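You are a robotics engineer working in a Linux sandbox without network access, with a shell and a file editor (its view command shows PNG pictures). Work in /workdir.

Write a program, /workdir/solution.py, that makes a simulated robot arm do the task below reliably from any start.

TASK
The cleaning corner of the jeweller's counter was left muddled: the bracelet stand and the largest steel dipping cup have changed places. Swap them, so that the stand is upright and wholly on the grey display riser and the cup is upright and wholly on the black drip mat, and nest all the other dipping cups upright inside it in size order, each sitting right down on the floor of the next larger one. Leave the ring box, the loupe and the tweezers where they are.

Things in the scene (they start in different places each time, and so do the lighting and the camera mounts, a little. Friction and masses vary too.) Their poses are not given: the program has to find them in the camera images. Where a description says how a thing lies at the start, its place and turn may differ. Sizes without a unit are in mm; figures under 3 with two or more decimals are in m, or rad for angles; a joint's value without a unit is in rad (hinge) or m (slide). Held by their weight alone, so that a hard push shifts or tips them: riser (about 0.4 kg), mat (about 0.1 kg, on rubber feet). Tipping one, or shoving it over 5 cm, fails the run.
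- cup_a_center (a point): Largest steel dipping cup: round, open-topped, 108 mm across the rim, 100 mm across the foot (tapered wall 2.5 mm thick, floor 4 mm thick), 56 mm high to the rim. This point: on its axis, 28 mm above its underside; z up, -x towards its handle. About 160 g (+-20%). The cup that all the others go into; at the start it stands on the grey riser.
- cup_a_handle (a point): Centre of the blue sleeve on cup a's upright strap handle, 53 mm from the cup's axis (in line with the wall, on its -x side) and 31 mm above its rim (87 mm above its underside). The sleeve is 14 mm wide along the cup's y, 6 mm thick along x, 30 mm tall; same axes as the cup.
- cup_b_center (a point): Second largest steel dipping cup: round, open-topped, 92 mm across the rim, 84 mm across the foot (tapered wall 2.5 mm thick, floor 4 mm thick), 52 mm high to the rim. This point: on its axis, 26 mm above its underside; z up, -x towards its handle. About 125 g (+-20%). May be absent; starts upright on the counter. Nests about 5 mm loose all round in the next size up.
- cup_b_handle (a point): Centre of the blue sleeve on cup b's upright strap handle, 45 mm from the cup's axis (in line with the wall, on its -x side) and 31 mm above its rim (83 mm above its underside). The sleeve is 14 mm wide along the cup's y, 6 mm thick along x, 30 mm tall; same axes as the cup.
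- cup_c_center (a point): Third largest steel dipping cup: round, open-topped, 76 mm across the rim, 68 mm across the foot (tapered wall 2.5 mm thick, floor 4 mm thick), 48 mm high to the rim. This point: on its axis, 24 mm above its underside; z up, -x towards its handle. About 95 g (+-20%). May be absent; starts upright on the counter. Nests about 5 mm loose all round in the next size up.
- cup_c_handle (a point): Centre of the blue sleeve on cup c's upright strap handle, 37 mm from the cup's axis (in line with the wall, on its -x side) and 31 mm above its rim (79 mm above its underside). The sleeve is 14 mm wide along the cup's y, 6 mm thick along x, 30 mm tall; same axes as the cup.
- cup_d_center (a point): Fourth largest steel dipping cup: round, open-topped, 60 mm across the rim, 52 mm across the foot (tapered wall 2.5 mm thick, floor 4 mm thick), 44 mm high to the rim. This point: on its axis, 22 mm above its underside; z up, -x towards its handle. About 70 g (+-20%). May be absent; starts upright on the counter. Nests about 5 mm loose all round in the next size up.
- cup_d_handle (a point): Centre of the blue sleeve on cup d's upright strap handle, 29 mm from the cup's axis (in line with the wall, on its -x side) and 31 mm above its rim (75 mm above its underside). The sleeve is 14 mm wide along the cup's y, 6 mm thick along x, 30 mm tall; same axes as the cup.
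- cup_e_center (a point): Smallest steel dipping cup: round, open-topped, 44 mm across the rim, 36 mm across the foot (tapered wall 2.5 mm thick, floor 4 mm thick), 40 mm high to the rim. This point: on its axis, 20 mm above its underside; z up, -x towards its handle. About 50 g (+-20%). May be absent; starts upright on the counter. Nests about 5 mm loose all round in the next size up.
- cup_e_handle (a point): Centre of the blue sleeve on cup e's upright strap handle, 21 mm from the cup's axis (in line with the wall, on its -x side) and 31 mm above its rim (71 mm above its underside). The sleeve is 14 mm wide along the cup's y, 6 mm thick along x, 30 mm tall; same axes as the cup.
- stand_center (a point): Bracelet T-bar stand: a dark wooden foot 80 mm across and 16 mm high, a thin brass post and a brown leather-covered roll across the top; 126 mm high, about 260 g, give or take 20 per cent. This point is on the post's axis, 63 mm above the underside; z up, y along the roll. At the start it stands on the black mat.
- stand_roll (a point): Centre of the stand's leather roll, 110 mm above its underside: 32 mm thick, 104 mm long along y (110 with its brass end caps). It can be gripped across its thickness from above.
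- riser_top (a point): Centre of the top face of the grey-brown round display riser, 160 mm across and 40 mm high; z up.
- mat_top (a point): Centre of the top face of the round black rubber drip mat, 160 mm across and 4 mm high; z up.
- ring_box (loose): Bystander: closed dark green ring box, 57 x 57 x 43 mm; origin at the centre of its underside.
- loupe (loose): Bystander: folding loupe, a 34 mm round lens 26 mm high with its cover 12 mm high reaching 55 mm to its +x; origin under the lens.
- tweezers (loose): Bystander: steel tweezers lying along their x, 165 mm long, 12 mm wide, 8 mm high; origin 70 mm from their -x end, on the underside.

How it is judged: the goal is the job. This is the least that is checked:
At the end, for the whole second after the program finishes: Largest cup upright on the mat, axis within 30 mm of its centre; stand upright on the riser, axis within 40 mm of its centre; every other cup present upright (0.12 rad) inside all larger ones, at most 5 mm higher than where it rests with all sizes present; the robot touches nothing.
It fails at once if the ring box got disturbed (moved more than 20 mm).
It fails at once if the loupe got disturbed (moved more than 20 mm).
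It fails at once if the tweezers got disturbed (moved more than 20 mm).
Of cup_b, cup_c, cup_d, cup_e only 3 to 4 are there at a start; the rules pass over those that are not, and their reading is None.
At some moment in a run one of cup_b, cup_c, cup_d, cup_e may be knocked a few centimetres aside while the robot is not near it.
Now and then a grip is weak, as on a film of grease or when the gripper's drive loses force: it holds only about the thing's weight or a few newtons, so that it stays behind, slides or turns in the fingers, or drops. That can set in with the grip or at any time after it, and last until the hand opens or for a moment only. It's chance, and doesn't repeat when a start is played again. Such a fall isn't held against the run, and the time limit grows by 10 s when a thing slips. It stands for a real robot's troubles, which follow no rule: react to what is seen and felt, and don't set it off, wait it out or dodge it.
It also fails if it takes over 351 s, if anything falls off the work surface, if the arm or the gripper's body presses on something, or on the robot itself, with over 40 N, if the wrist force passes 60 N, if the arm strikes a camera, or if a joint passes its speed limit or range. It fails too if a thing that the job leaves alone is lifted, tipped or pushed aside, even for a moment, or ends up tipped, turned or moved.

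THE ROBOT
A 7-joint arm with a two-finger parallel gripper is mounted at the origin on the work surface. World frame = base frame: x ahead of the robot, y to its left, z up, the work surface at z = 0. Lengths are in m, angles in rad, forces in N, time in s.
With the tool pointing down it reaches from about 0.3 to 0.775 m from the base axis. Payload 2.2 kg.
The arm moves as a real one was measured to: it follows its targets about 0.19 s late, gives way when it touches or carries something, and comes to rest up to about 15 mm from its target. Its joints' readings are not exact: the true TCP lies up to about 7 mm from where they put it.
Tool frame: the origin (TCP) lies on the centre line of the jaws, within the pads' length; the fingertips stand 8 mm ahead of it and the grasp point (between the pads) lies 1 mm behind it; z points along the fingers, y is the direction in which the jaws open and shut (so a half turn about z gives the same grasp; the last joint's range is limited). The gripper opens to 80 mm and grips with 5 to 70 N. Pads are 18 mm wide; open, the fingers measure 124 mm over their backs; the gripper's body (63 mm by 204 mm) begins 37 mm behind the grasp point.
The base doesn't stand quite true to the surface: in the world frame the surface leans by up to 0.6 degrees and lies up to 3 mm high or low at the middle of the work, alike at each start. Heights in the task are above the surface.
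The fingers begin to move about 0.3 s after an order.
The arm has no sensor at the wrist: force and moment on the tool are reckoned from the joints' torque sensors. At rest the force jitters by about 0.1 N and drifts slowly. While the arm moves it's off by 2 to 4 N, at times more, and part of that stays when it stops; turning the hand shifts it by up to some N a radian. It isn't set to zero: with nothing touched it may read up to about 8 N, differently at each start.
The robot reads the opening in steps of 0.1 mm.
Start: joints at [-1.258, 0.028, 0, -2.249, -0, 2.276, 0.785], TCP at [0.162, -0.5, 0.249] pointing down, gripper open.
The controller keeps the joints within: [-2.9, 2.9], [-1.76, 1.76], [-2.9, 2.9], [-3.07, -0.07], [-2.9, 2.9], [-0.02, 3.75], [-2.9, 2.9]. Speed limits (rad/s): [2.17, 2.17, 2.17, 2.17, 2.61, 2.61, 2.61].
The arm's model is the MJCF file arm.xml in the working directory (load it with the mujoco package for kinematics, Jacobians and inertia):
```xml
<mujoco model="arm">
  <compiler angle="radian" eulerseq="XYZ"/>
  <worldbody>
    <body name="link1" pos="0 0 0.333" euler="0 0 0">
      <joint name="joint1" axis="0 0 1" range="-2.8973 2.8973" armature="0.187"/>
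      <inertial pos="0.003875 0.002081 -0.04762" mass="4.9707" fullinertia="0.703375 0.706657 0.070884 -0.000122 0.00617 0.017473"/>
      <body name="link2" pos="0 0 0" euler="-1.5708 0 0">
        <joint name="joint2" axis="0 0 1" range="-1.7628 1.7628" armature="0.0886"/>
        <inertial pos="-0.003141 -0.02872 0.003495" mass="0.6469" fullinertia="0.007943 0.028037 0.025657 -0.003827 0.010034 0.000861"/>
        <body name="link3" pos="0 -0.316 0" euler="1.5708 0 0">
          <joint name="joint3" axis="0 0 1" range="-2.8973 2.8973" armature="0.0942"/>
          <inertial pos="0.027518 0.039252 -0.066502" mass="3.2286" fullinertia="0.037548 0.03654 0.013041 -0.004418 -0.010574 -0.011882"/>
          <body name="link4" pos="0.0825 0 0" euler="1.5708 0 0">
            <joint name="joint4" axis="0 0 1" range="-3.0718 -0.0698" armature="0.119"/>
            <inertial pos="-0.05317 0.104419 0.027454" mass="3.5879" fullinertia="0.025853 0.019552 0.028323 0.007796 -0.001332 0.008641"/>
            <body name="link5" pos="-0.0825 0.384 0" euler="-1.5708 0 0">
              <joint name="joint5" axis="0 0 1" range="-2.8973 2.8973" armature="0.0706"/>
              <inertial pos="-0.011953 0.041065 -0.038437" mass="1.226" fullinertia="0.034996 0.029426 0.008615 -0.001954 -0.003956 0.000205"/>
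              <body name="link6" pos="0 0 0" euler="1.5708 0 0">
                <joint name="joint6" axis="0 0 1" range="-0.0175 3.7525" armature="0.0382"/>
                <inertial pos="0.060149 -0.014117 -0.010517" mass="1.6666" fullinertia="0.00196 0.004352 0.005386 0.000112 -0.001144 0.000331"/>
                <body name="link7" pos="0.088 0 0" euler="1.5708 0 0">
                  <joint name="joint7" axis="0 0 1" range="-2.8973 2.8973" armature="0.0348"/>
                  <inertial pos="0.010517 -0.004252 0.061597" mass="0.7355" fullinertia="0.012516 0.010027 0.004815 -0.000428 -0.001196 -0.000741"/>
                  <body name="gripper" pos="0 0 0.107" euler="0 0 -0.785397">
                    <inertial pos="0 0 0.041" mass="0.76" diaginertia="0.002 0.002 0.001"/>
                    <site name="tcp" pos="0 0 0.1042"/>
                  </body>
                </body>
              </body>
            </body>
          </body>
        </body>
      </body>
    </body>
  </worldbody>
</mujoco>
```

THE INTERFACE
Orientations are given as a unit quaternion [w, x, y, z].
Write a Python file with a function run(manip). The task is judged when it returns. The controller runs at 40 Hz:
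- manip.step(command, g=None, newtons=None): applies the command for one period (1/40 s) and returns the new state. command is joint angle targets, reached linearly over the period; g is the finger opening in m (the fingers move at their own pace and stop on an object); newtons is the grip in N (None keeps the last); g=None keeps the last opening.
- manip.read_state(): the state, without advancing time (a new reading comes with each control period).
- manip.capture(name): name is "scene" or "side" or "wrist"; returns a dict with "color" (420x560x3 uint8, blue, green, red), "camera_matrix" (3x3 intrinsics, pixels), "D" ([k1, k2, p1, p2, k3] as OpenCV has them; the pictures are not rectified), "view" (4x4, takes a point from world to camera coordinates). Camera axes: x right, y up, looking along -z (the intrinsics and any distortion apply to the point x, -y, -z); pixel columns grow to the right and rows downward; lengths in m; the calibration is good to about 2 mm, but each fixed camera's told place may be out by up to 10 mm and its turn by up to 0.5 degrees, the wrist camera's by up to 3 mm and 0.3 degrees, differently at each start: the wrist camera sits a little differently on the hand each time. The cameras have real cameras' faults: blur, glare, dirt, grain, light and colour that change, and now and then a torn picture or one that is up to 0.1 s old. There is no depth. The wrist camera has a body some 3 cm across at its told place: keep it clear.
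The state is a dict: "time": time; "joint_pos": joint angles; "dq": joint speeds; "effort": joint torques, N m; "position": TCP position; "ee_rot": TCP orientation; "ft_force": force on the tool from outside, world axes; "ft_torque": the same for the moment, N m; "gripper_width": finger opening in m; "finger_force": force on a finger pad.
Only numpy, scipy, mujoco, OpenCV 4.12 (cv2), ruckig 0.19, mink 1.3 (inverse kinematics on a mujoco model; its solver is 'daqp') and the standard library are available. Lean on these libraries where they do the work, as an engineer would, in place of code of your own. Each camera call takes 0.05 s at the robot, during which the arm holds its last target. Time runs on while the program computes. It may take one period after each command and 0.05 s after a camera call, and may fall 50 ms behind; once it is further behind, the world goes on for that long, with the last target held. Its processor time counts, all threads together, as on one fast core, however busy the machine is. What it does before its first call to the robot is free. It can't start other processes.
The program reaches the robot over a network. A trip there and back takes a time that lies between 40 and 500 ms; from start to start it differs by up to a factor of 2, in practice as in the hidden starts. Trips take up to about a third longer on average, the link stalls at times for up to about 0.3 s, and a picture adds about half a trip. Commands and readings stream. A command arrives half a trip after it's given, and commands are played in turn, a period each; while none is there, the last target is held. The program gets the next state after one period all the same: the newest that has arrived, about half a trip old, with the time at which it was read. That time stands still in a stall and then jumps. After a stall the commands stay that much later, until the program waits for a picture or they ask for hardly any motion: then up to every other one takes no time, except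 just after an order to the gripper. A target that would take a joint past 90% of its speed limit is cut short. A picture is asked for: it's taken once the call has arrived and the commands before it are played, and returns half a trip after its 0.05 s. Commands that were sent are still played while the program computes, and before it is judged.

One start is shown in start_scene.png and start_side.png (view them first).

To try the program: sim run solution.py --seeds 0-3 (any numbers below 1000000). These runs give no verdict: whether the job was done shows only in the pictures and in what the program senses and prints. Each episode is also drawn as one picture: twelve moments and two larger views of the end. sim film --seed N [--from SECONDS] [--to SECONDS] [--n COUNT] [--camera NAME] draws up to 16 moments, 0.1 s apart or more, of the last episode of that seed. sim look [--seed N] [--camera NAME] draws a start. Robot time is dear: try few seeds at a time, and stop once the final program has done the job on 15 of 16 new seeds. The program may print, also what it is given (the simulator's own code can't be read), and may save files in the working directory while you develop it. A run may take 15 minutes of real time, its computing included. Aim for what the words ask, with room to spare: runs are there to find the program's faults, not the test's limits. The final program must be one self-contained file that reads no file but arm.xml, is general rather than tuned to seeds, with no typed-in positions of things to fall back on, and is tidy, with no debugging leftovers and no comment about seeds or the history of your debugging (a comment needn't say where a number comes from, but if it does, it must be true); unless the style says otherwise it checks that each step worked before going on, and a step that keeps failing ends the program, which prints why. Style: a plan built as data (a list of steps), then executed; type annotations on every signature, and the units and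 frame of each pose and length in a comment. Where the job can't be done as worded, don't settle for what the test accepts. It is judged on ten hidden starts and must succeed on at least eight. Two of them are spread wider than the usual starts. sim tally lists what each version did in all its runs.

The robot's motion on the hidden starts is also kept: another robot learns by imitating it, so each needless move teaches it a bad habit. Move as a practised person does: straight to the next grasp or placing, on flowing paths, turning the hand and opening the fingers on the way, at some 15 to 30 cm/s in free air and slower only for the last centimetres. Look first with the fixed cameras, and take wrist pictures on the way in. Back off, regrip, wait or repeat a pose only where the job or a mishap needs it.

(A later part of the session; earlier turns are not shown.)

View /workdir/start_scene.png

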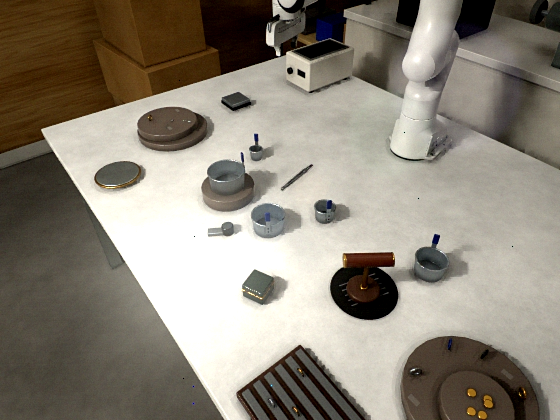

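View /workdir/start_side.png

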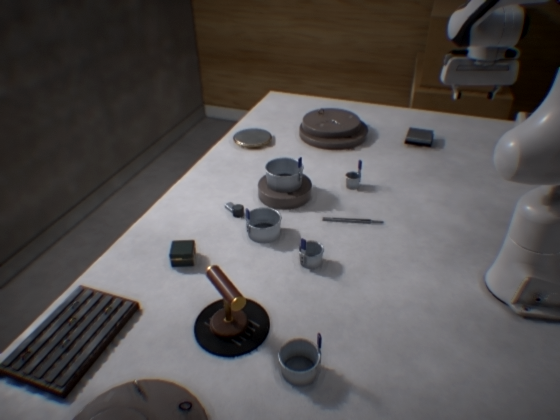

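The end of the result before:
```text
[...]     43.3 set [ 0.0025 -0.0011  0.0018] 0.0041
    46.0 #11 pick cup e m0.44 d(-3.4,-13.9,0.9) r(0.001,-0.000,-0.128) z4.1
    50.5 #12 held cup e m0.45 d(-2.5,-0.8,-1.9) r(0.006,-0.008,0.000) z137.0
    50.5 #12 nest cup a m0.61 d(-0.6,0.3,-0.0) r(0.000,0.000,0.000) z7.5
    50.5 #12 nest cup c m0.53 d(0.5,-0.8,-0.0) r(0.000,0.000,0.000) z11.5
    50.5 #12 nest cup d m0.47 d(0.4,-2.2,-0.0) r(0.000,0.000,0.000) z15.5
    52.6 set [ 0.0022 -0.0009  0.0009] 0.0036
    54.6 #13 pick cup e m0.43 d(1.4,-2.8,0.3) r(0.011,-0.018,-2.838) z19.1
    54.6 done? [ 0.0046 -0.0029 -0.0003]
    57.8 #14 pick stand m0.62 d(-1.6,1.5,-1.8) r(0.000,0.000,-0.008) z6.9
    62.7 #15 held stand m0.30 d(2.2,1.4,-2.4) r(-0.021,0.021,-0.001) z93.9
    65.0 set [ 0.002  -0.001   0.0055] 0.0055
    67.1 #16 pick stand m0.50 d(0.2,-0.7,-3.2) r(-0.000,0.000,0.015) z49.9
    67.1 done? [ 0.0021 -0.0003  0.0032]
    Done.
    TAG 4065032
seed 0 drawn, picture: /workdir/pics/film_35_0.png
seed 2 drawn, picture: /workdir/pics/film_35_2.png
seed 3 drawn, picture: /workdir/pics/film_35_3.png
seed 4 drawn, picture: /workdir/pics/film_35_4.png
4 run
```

```bash
cd /workdir; python3 dev/view.py 2
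```

View /workdir/pics/t0.png

View /workdir/pics/pl.png

View /workdir/pics/film_35_2.png

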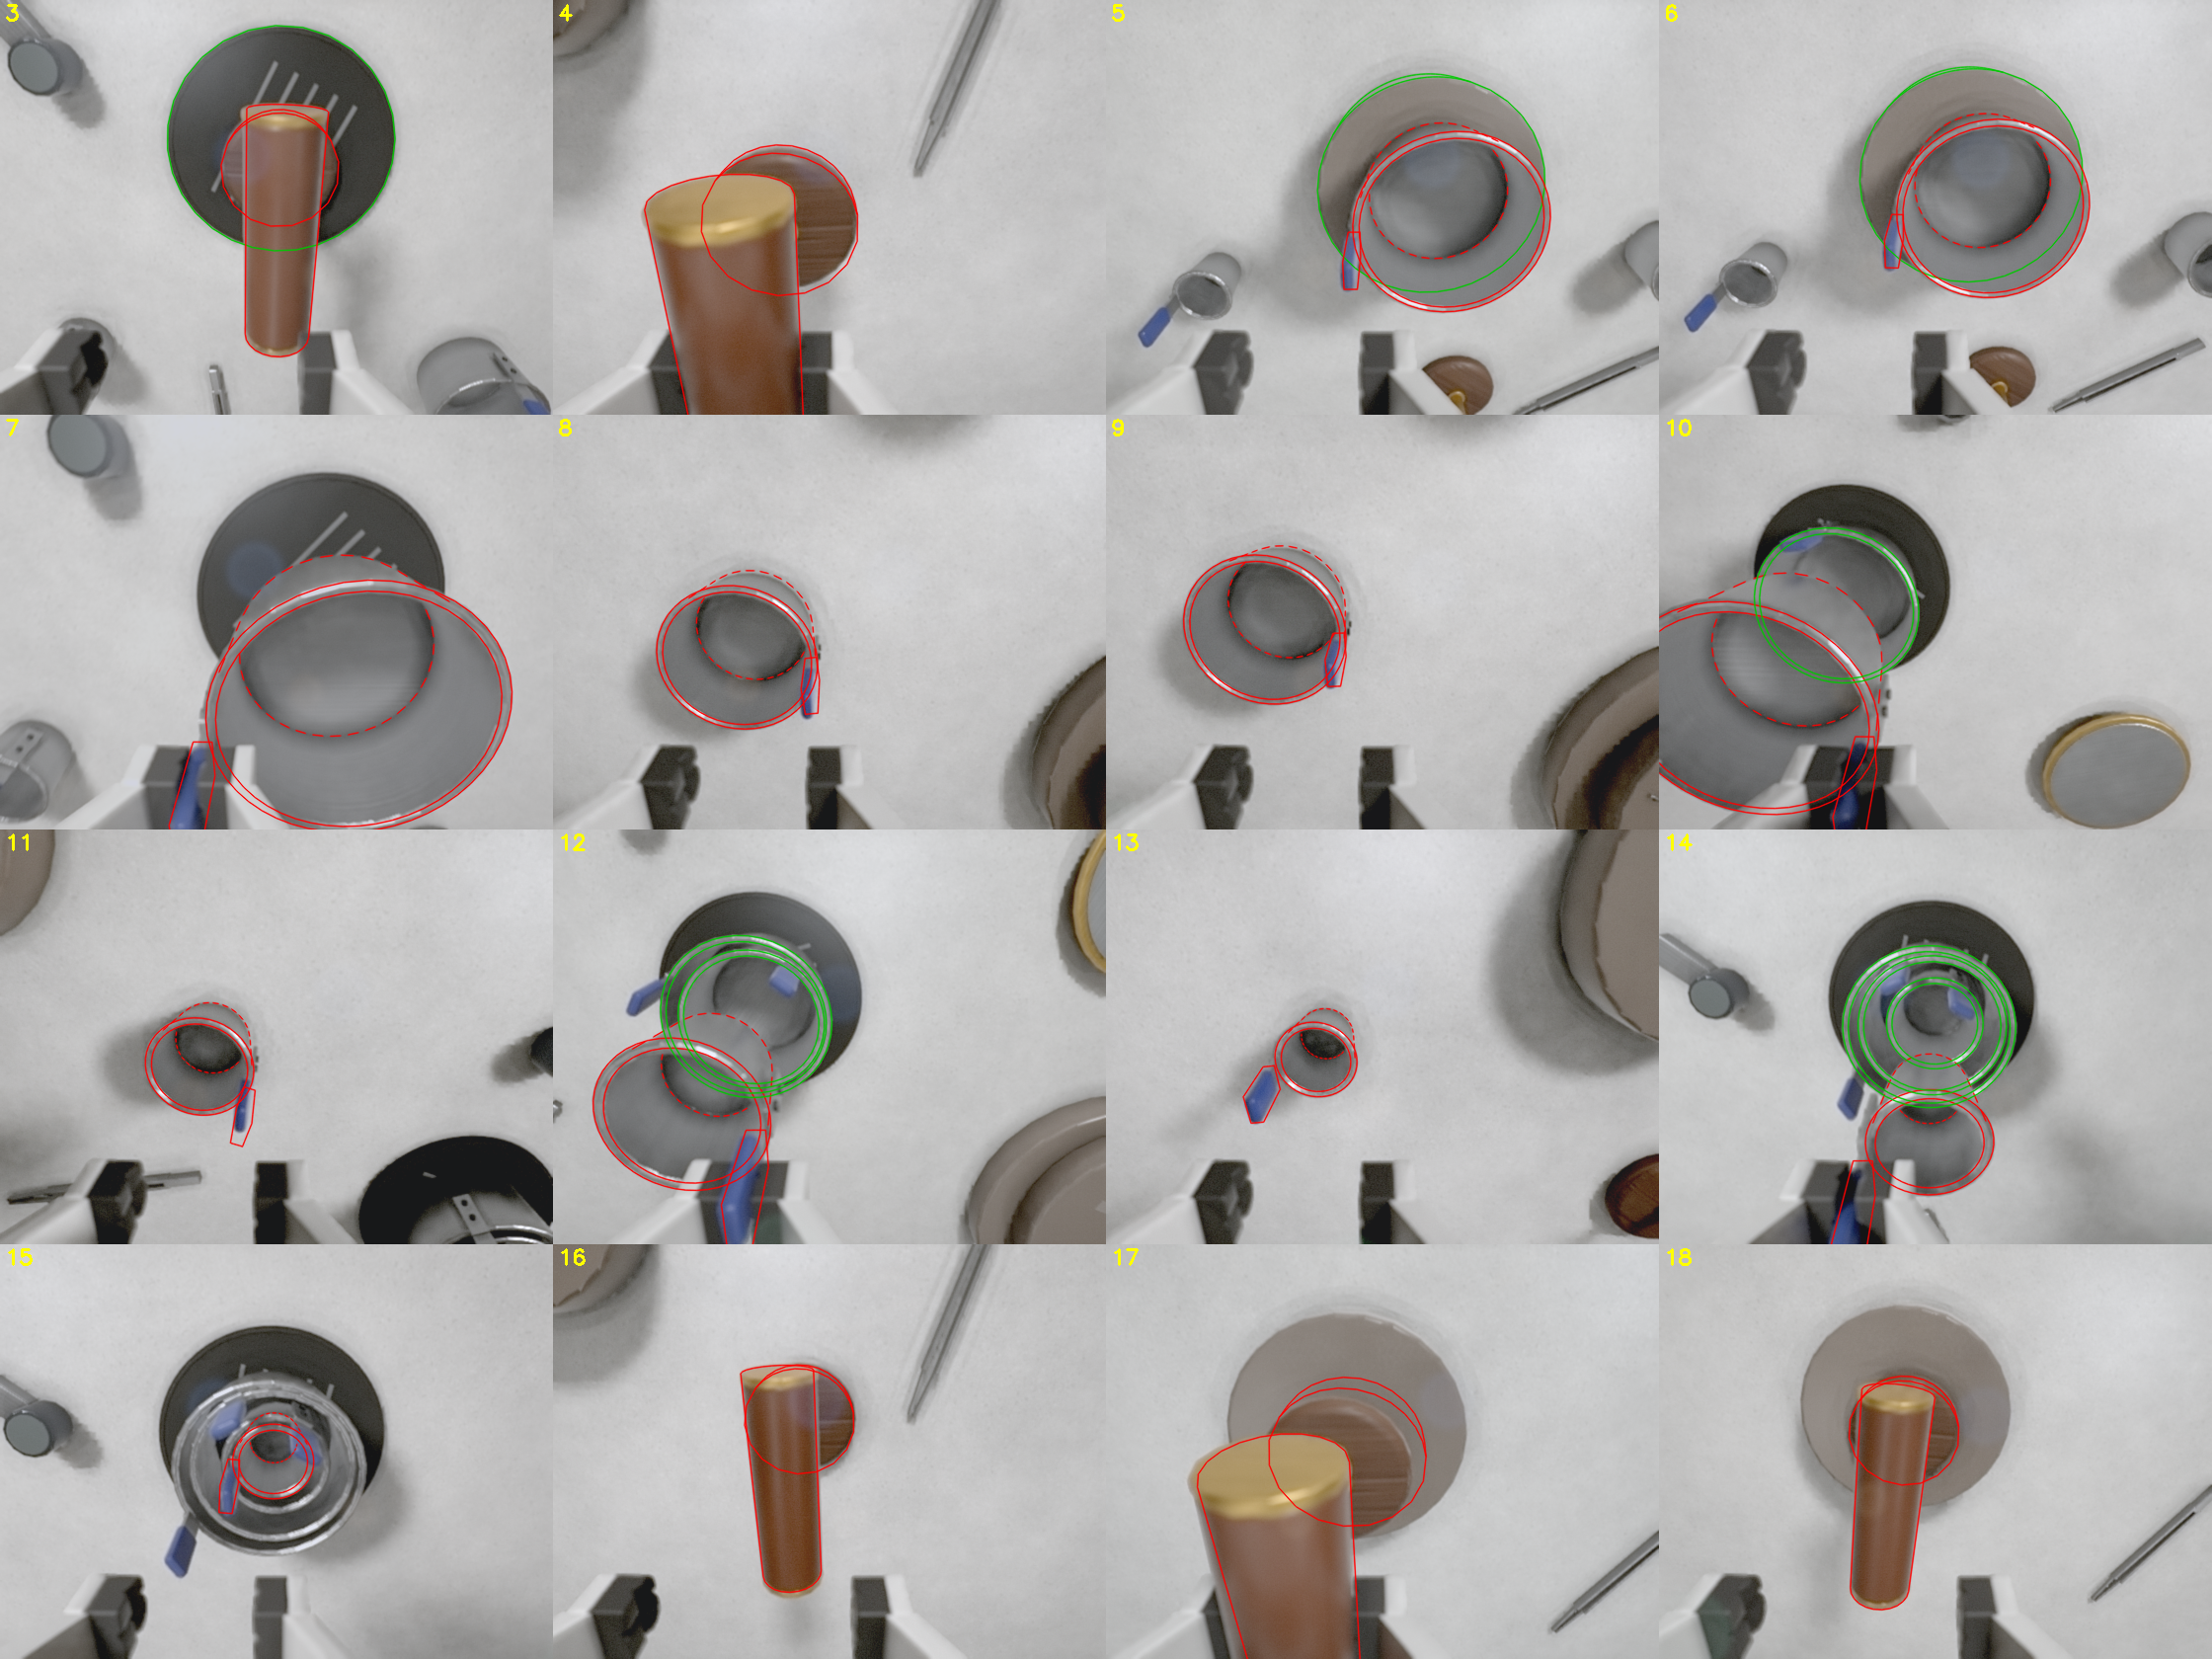

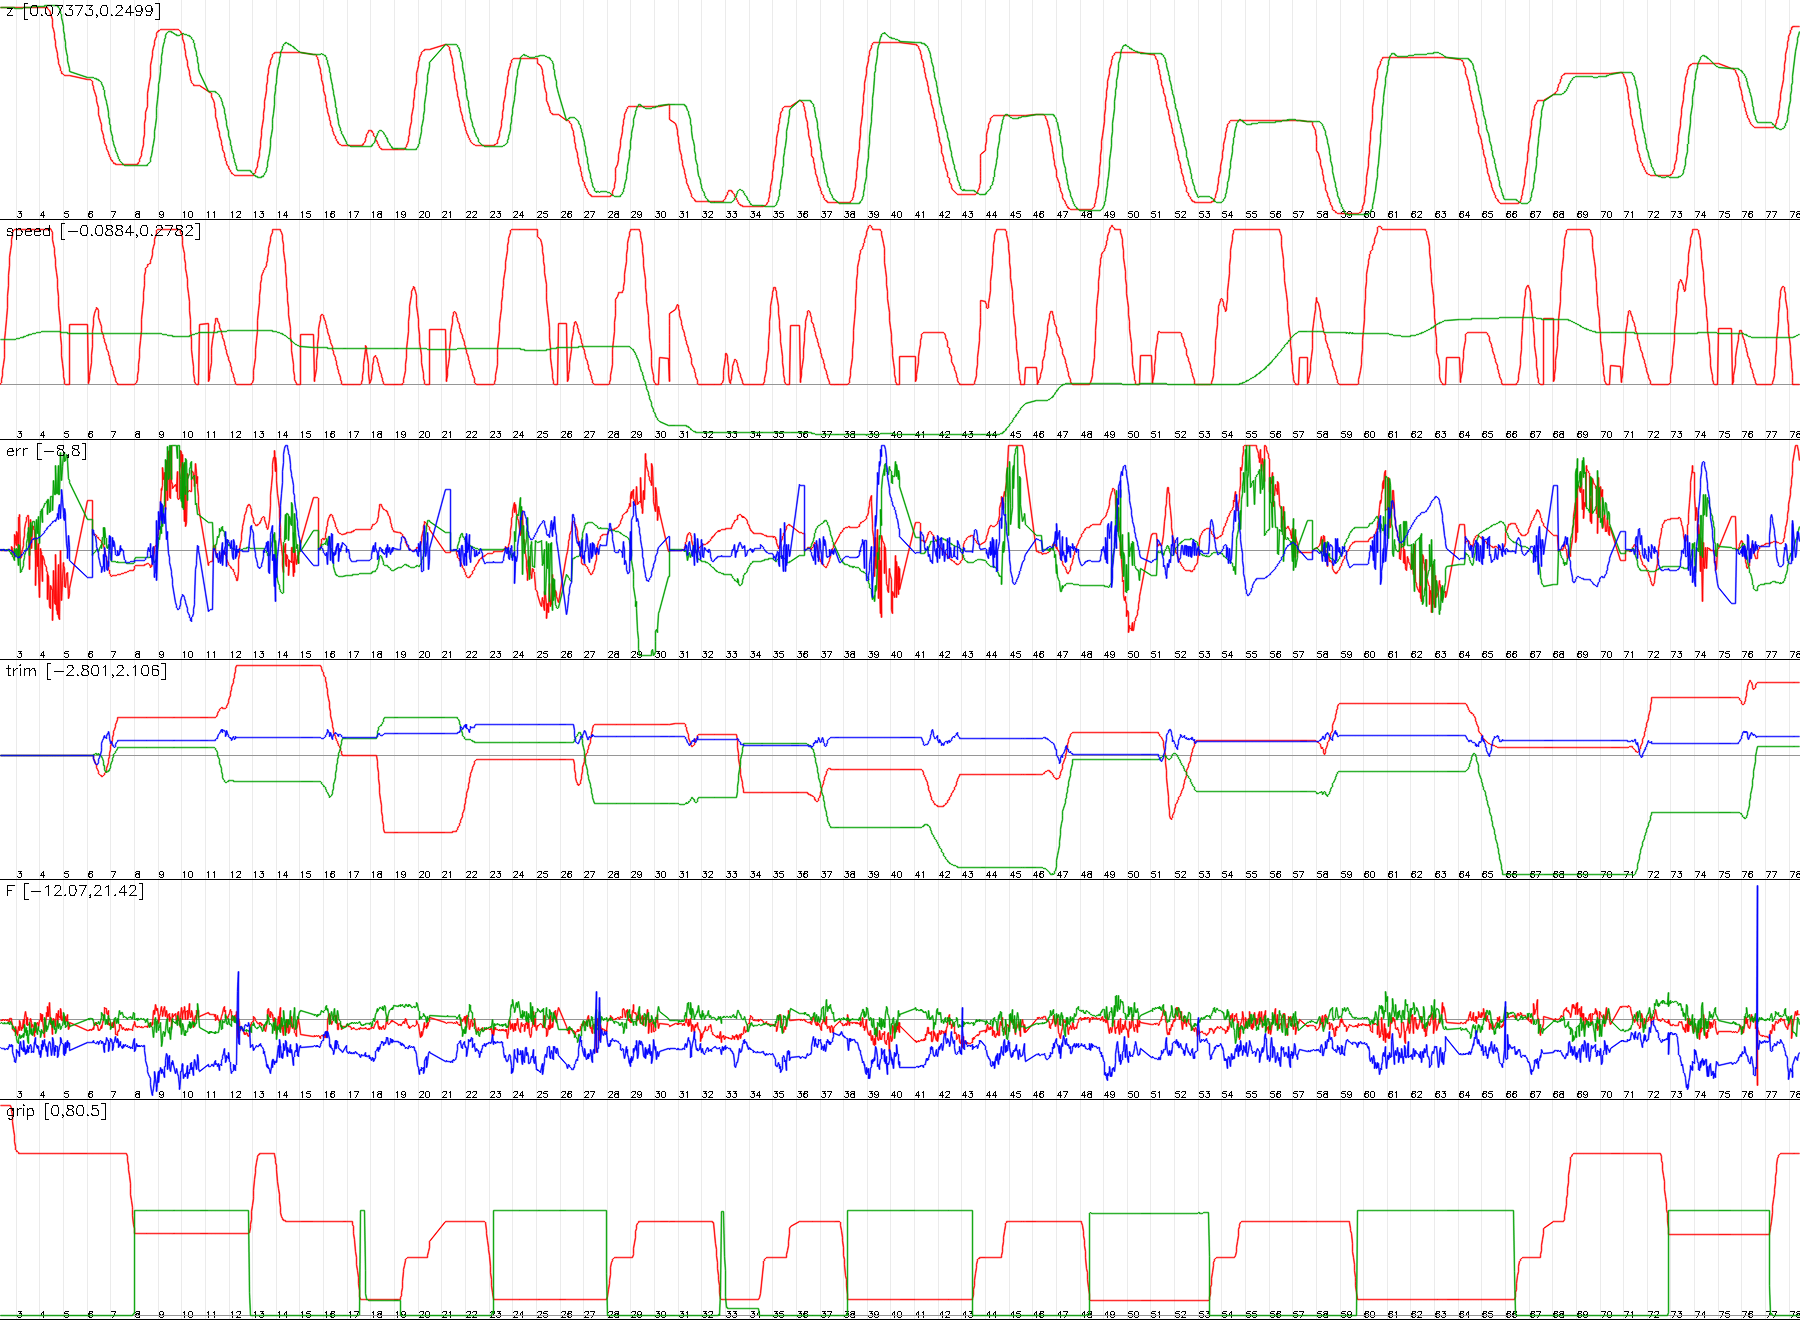

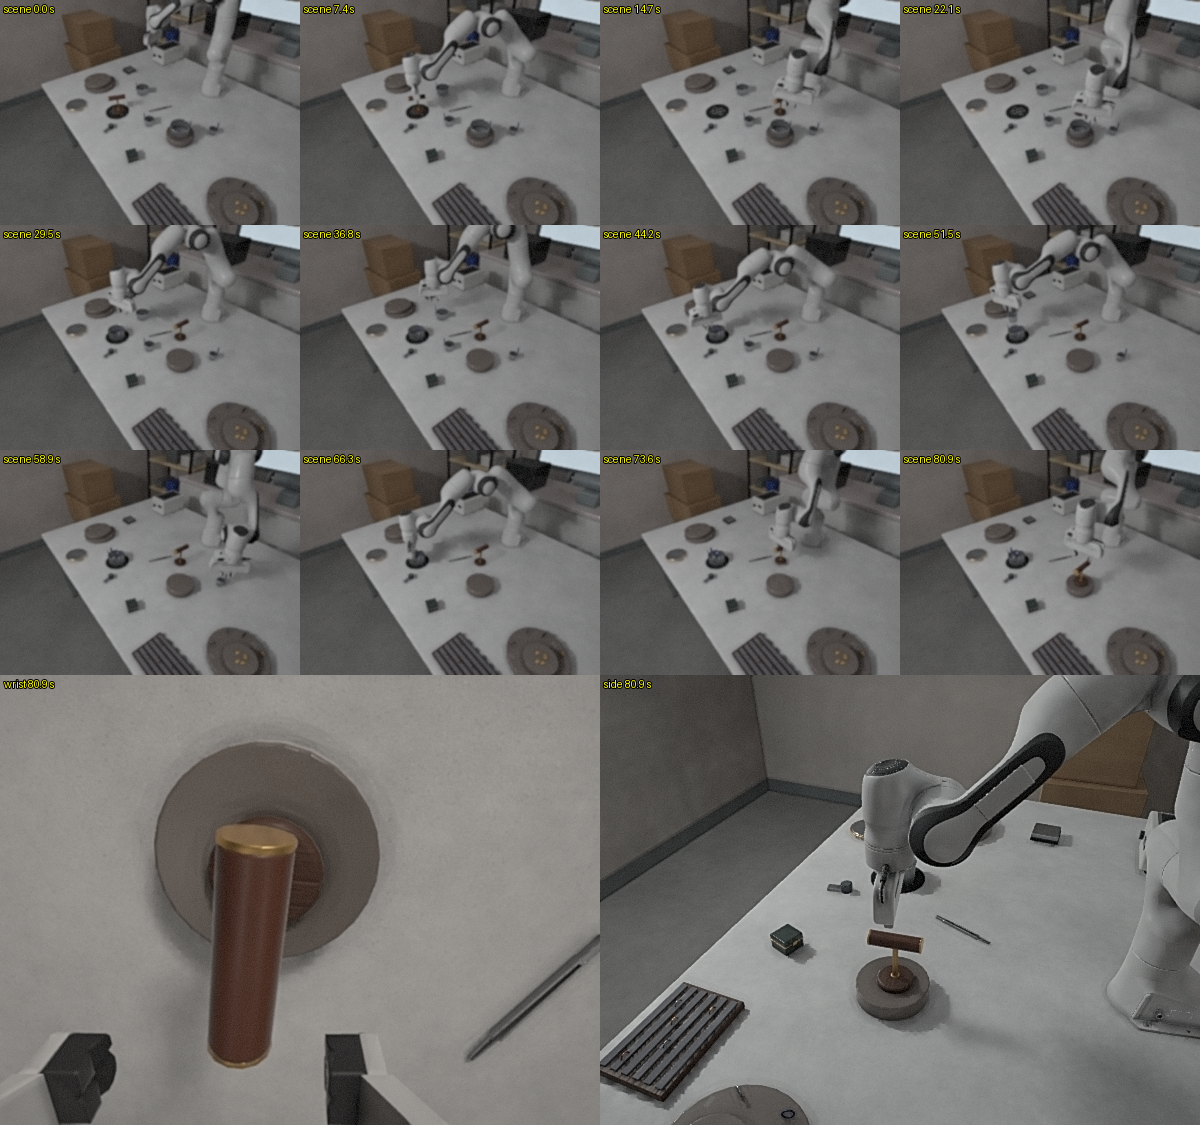

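```bash
cd /workdir; python3 dev/view.py 0 10,11,12,13; cp pics/t0.png pics/t1.png; python3 dev/view.py 4 4,12,13,15 50 55
```

View /workdir/pics/t1.png

View /workdir/pics/pl.png

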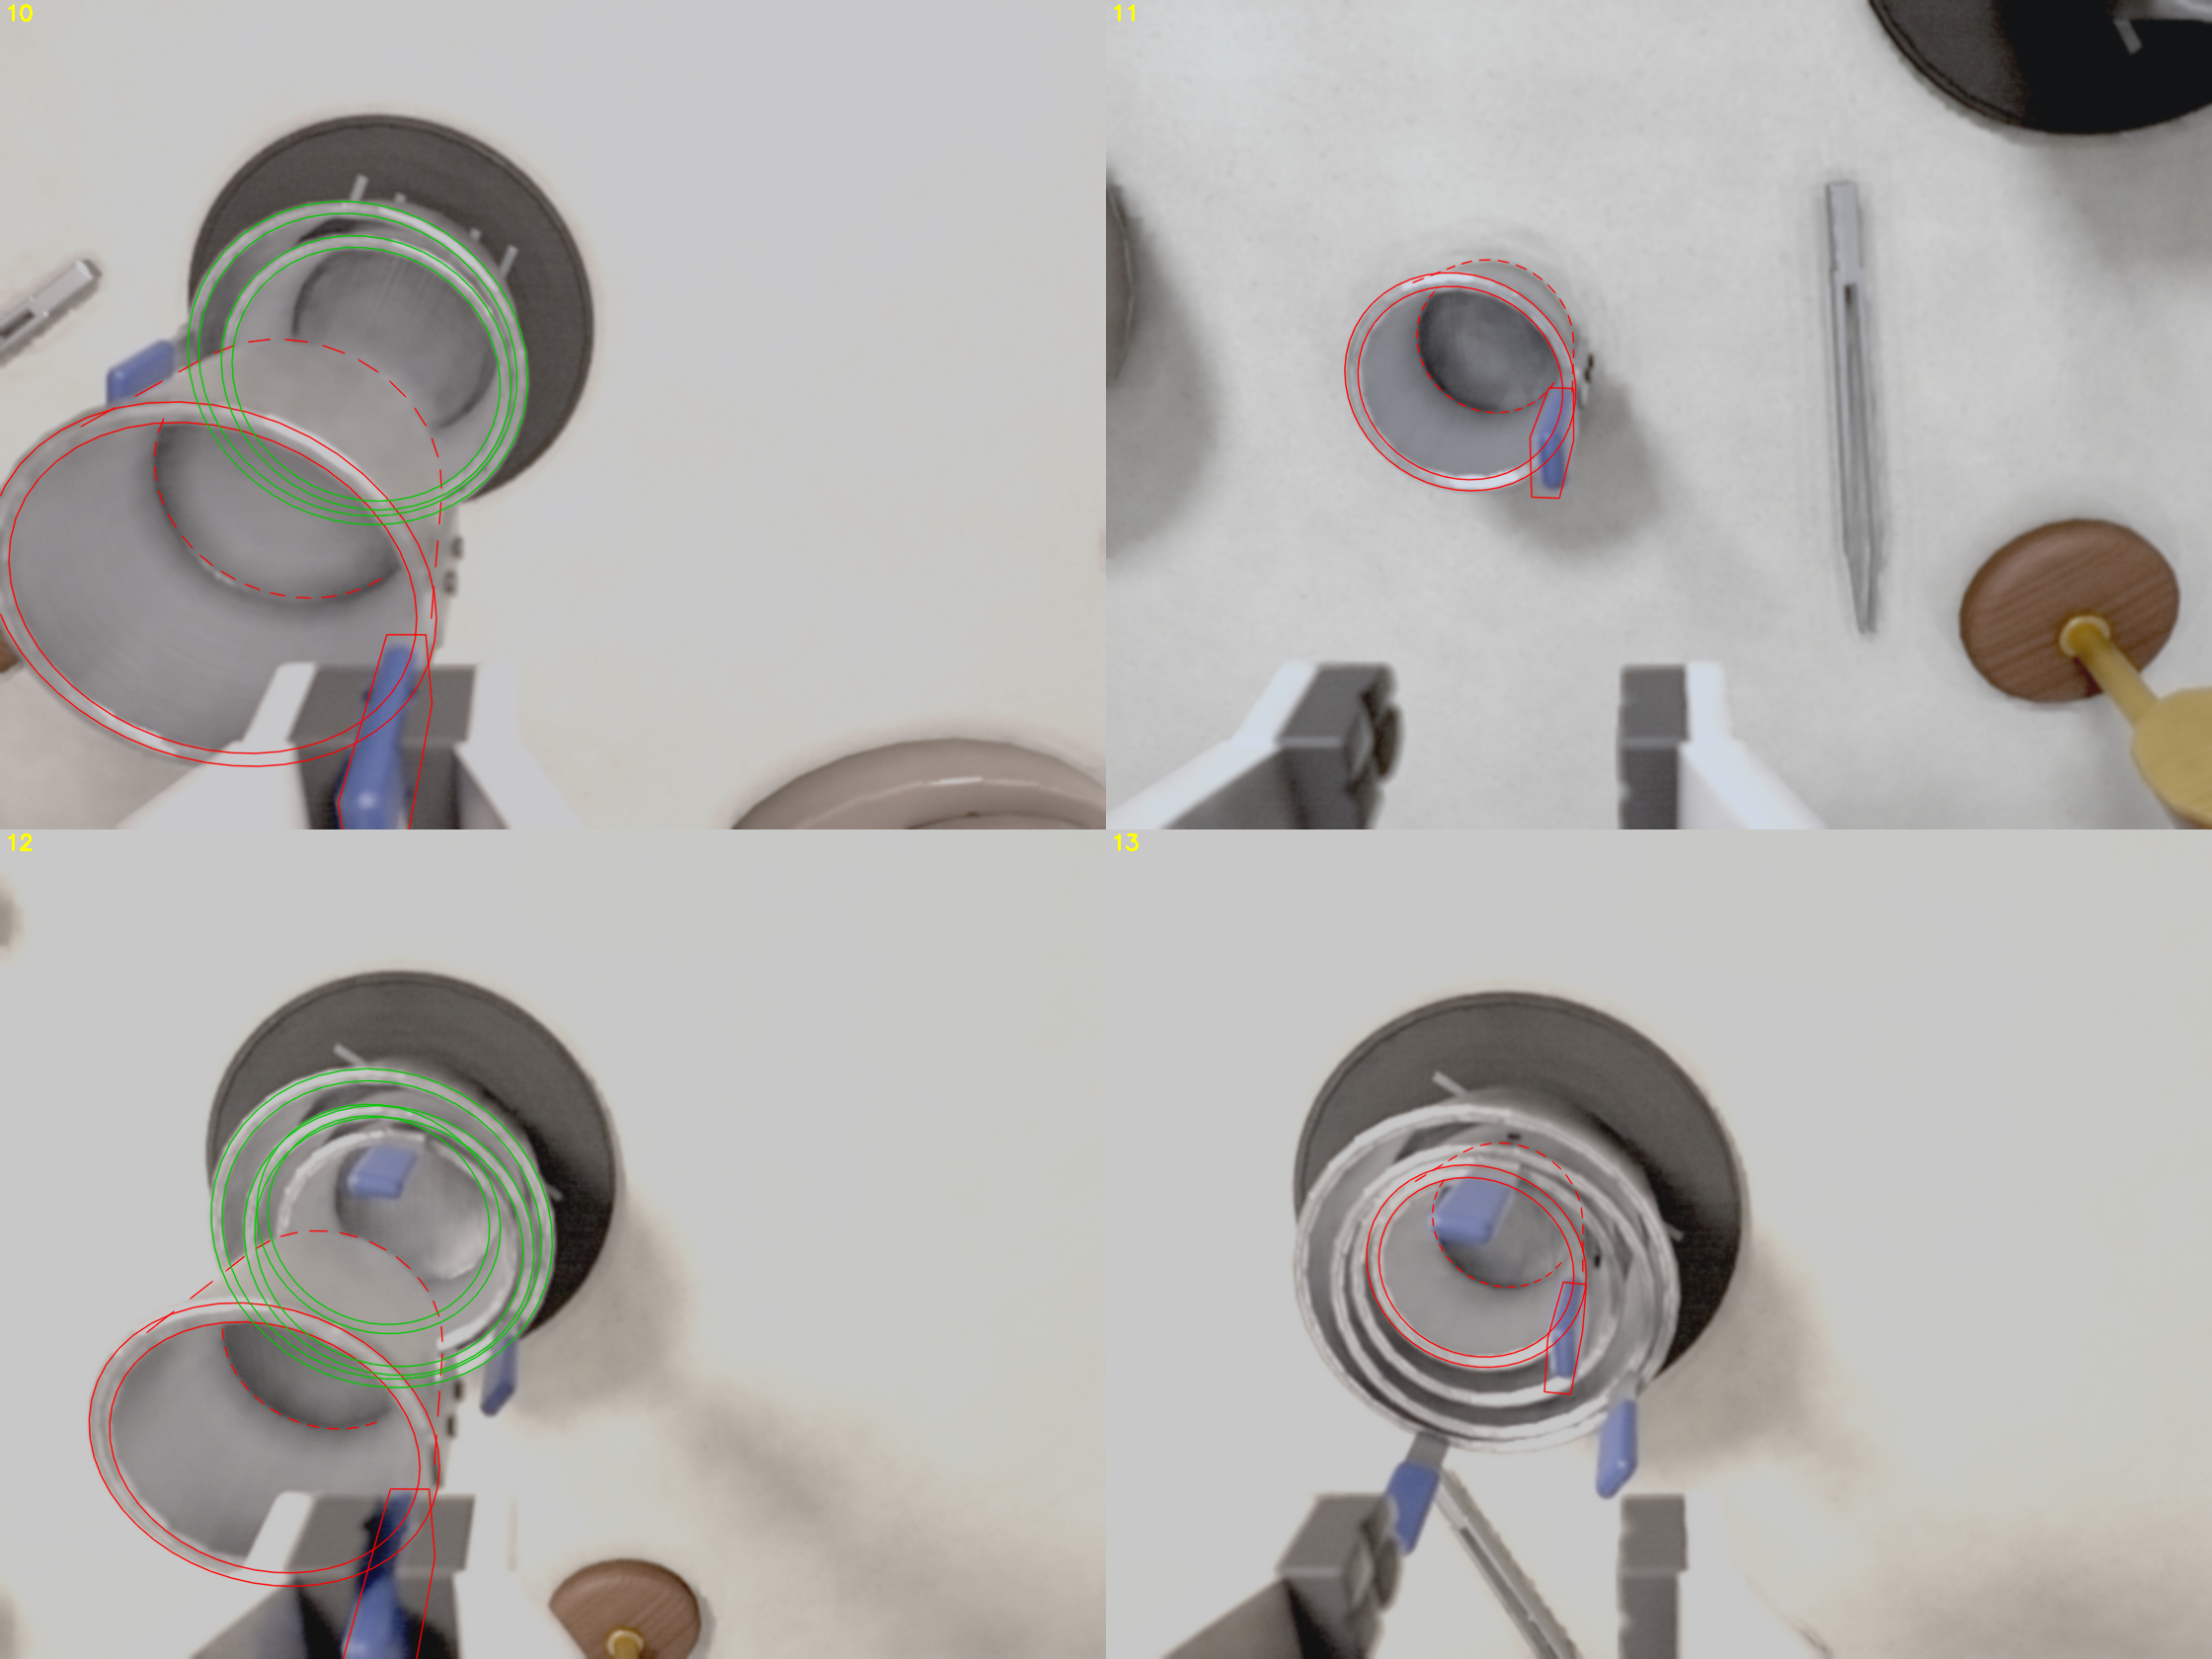

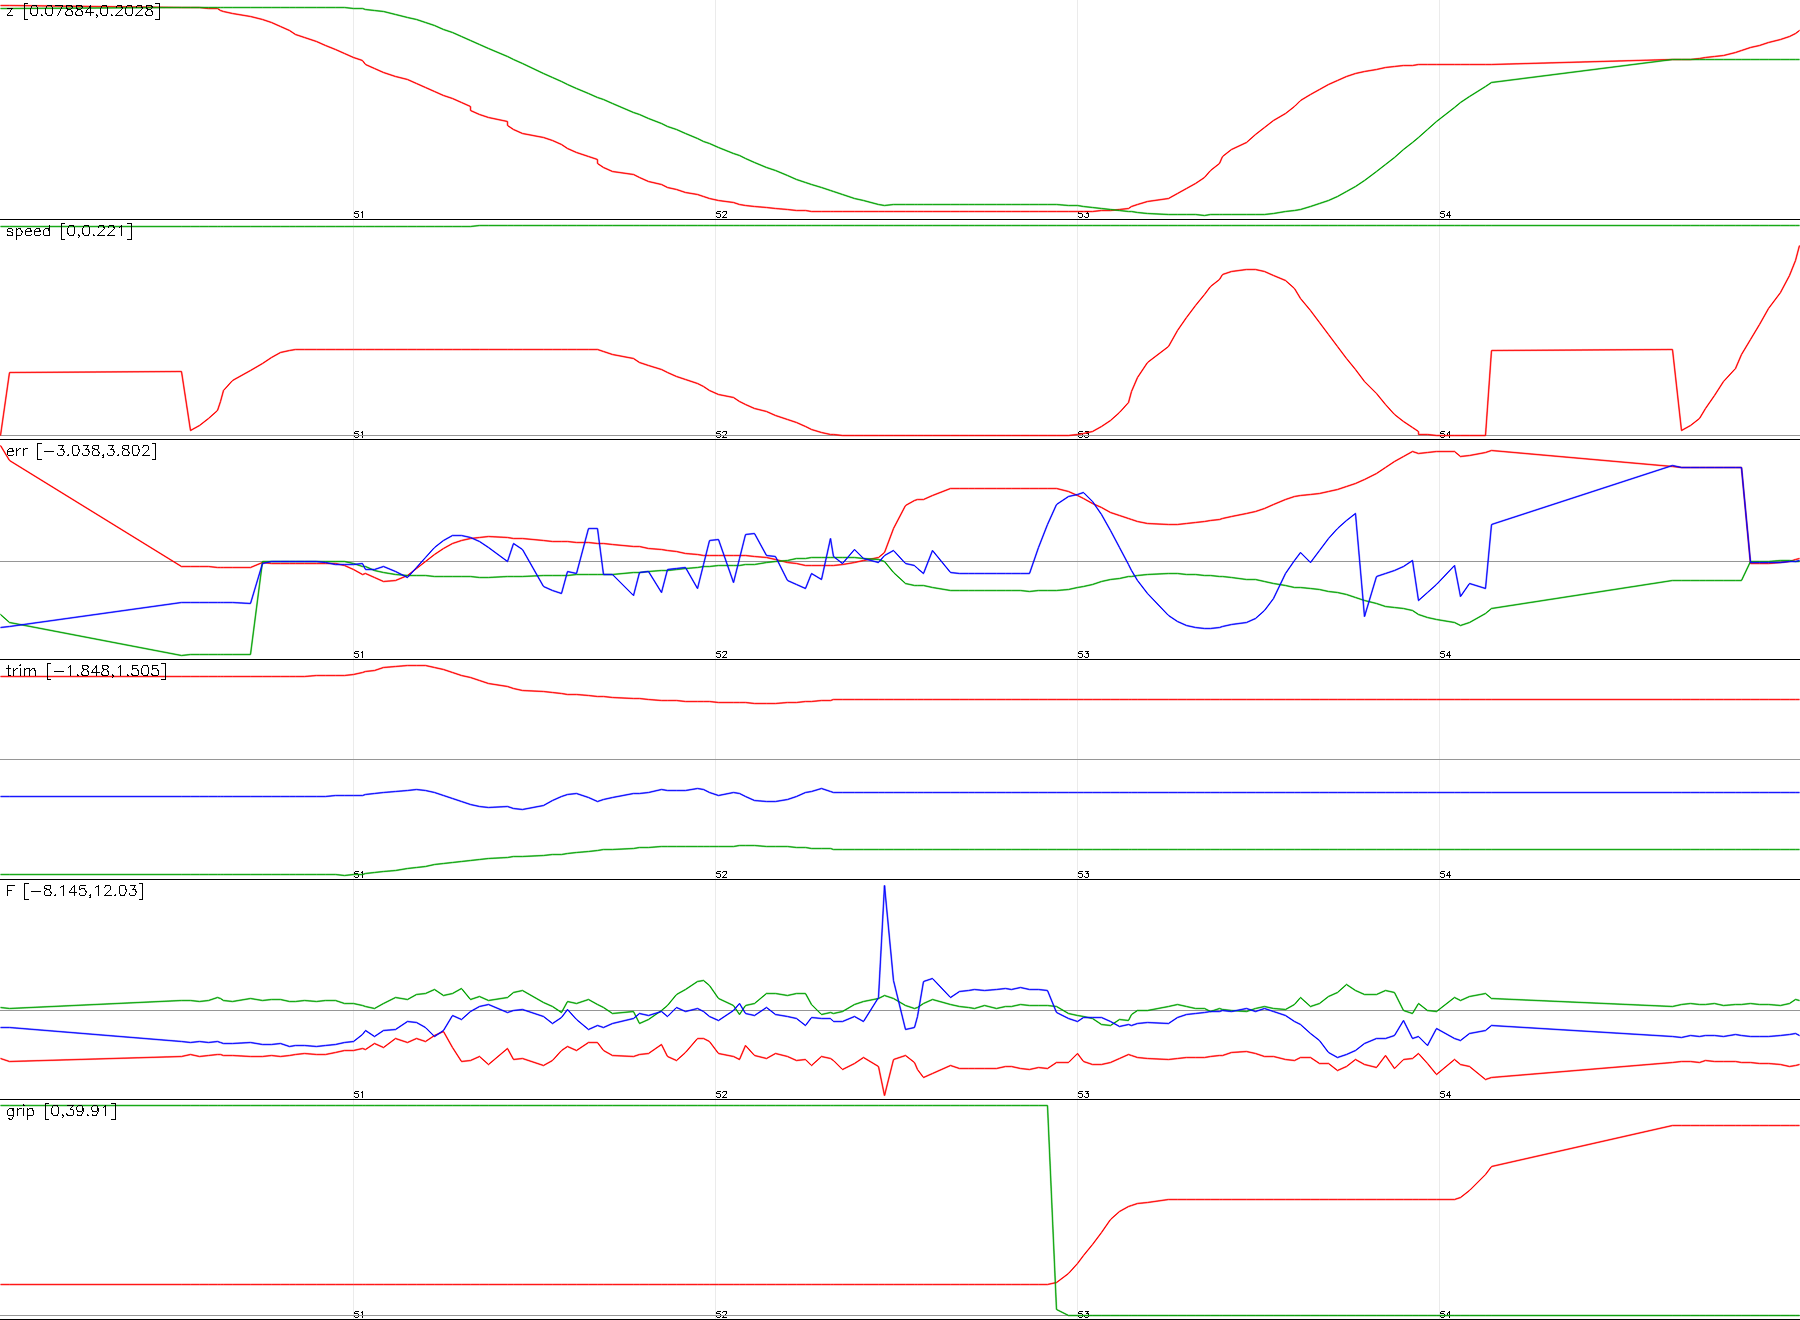

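```bash
cd /workdir; sim film --seed 0 --from 44.4 --to 48 --n 12 --camera wrist; python3 dev/view.py 0 8,9,10,12 43.5 48
```

```text
picture: /workdir/pics/part_0_0.png
```

View /workdir/pics/part_0_0.png

View /workdir/pics/pl.png

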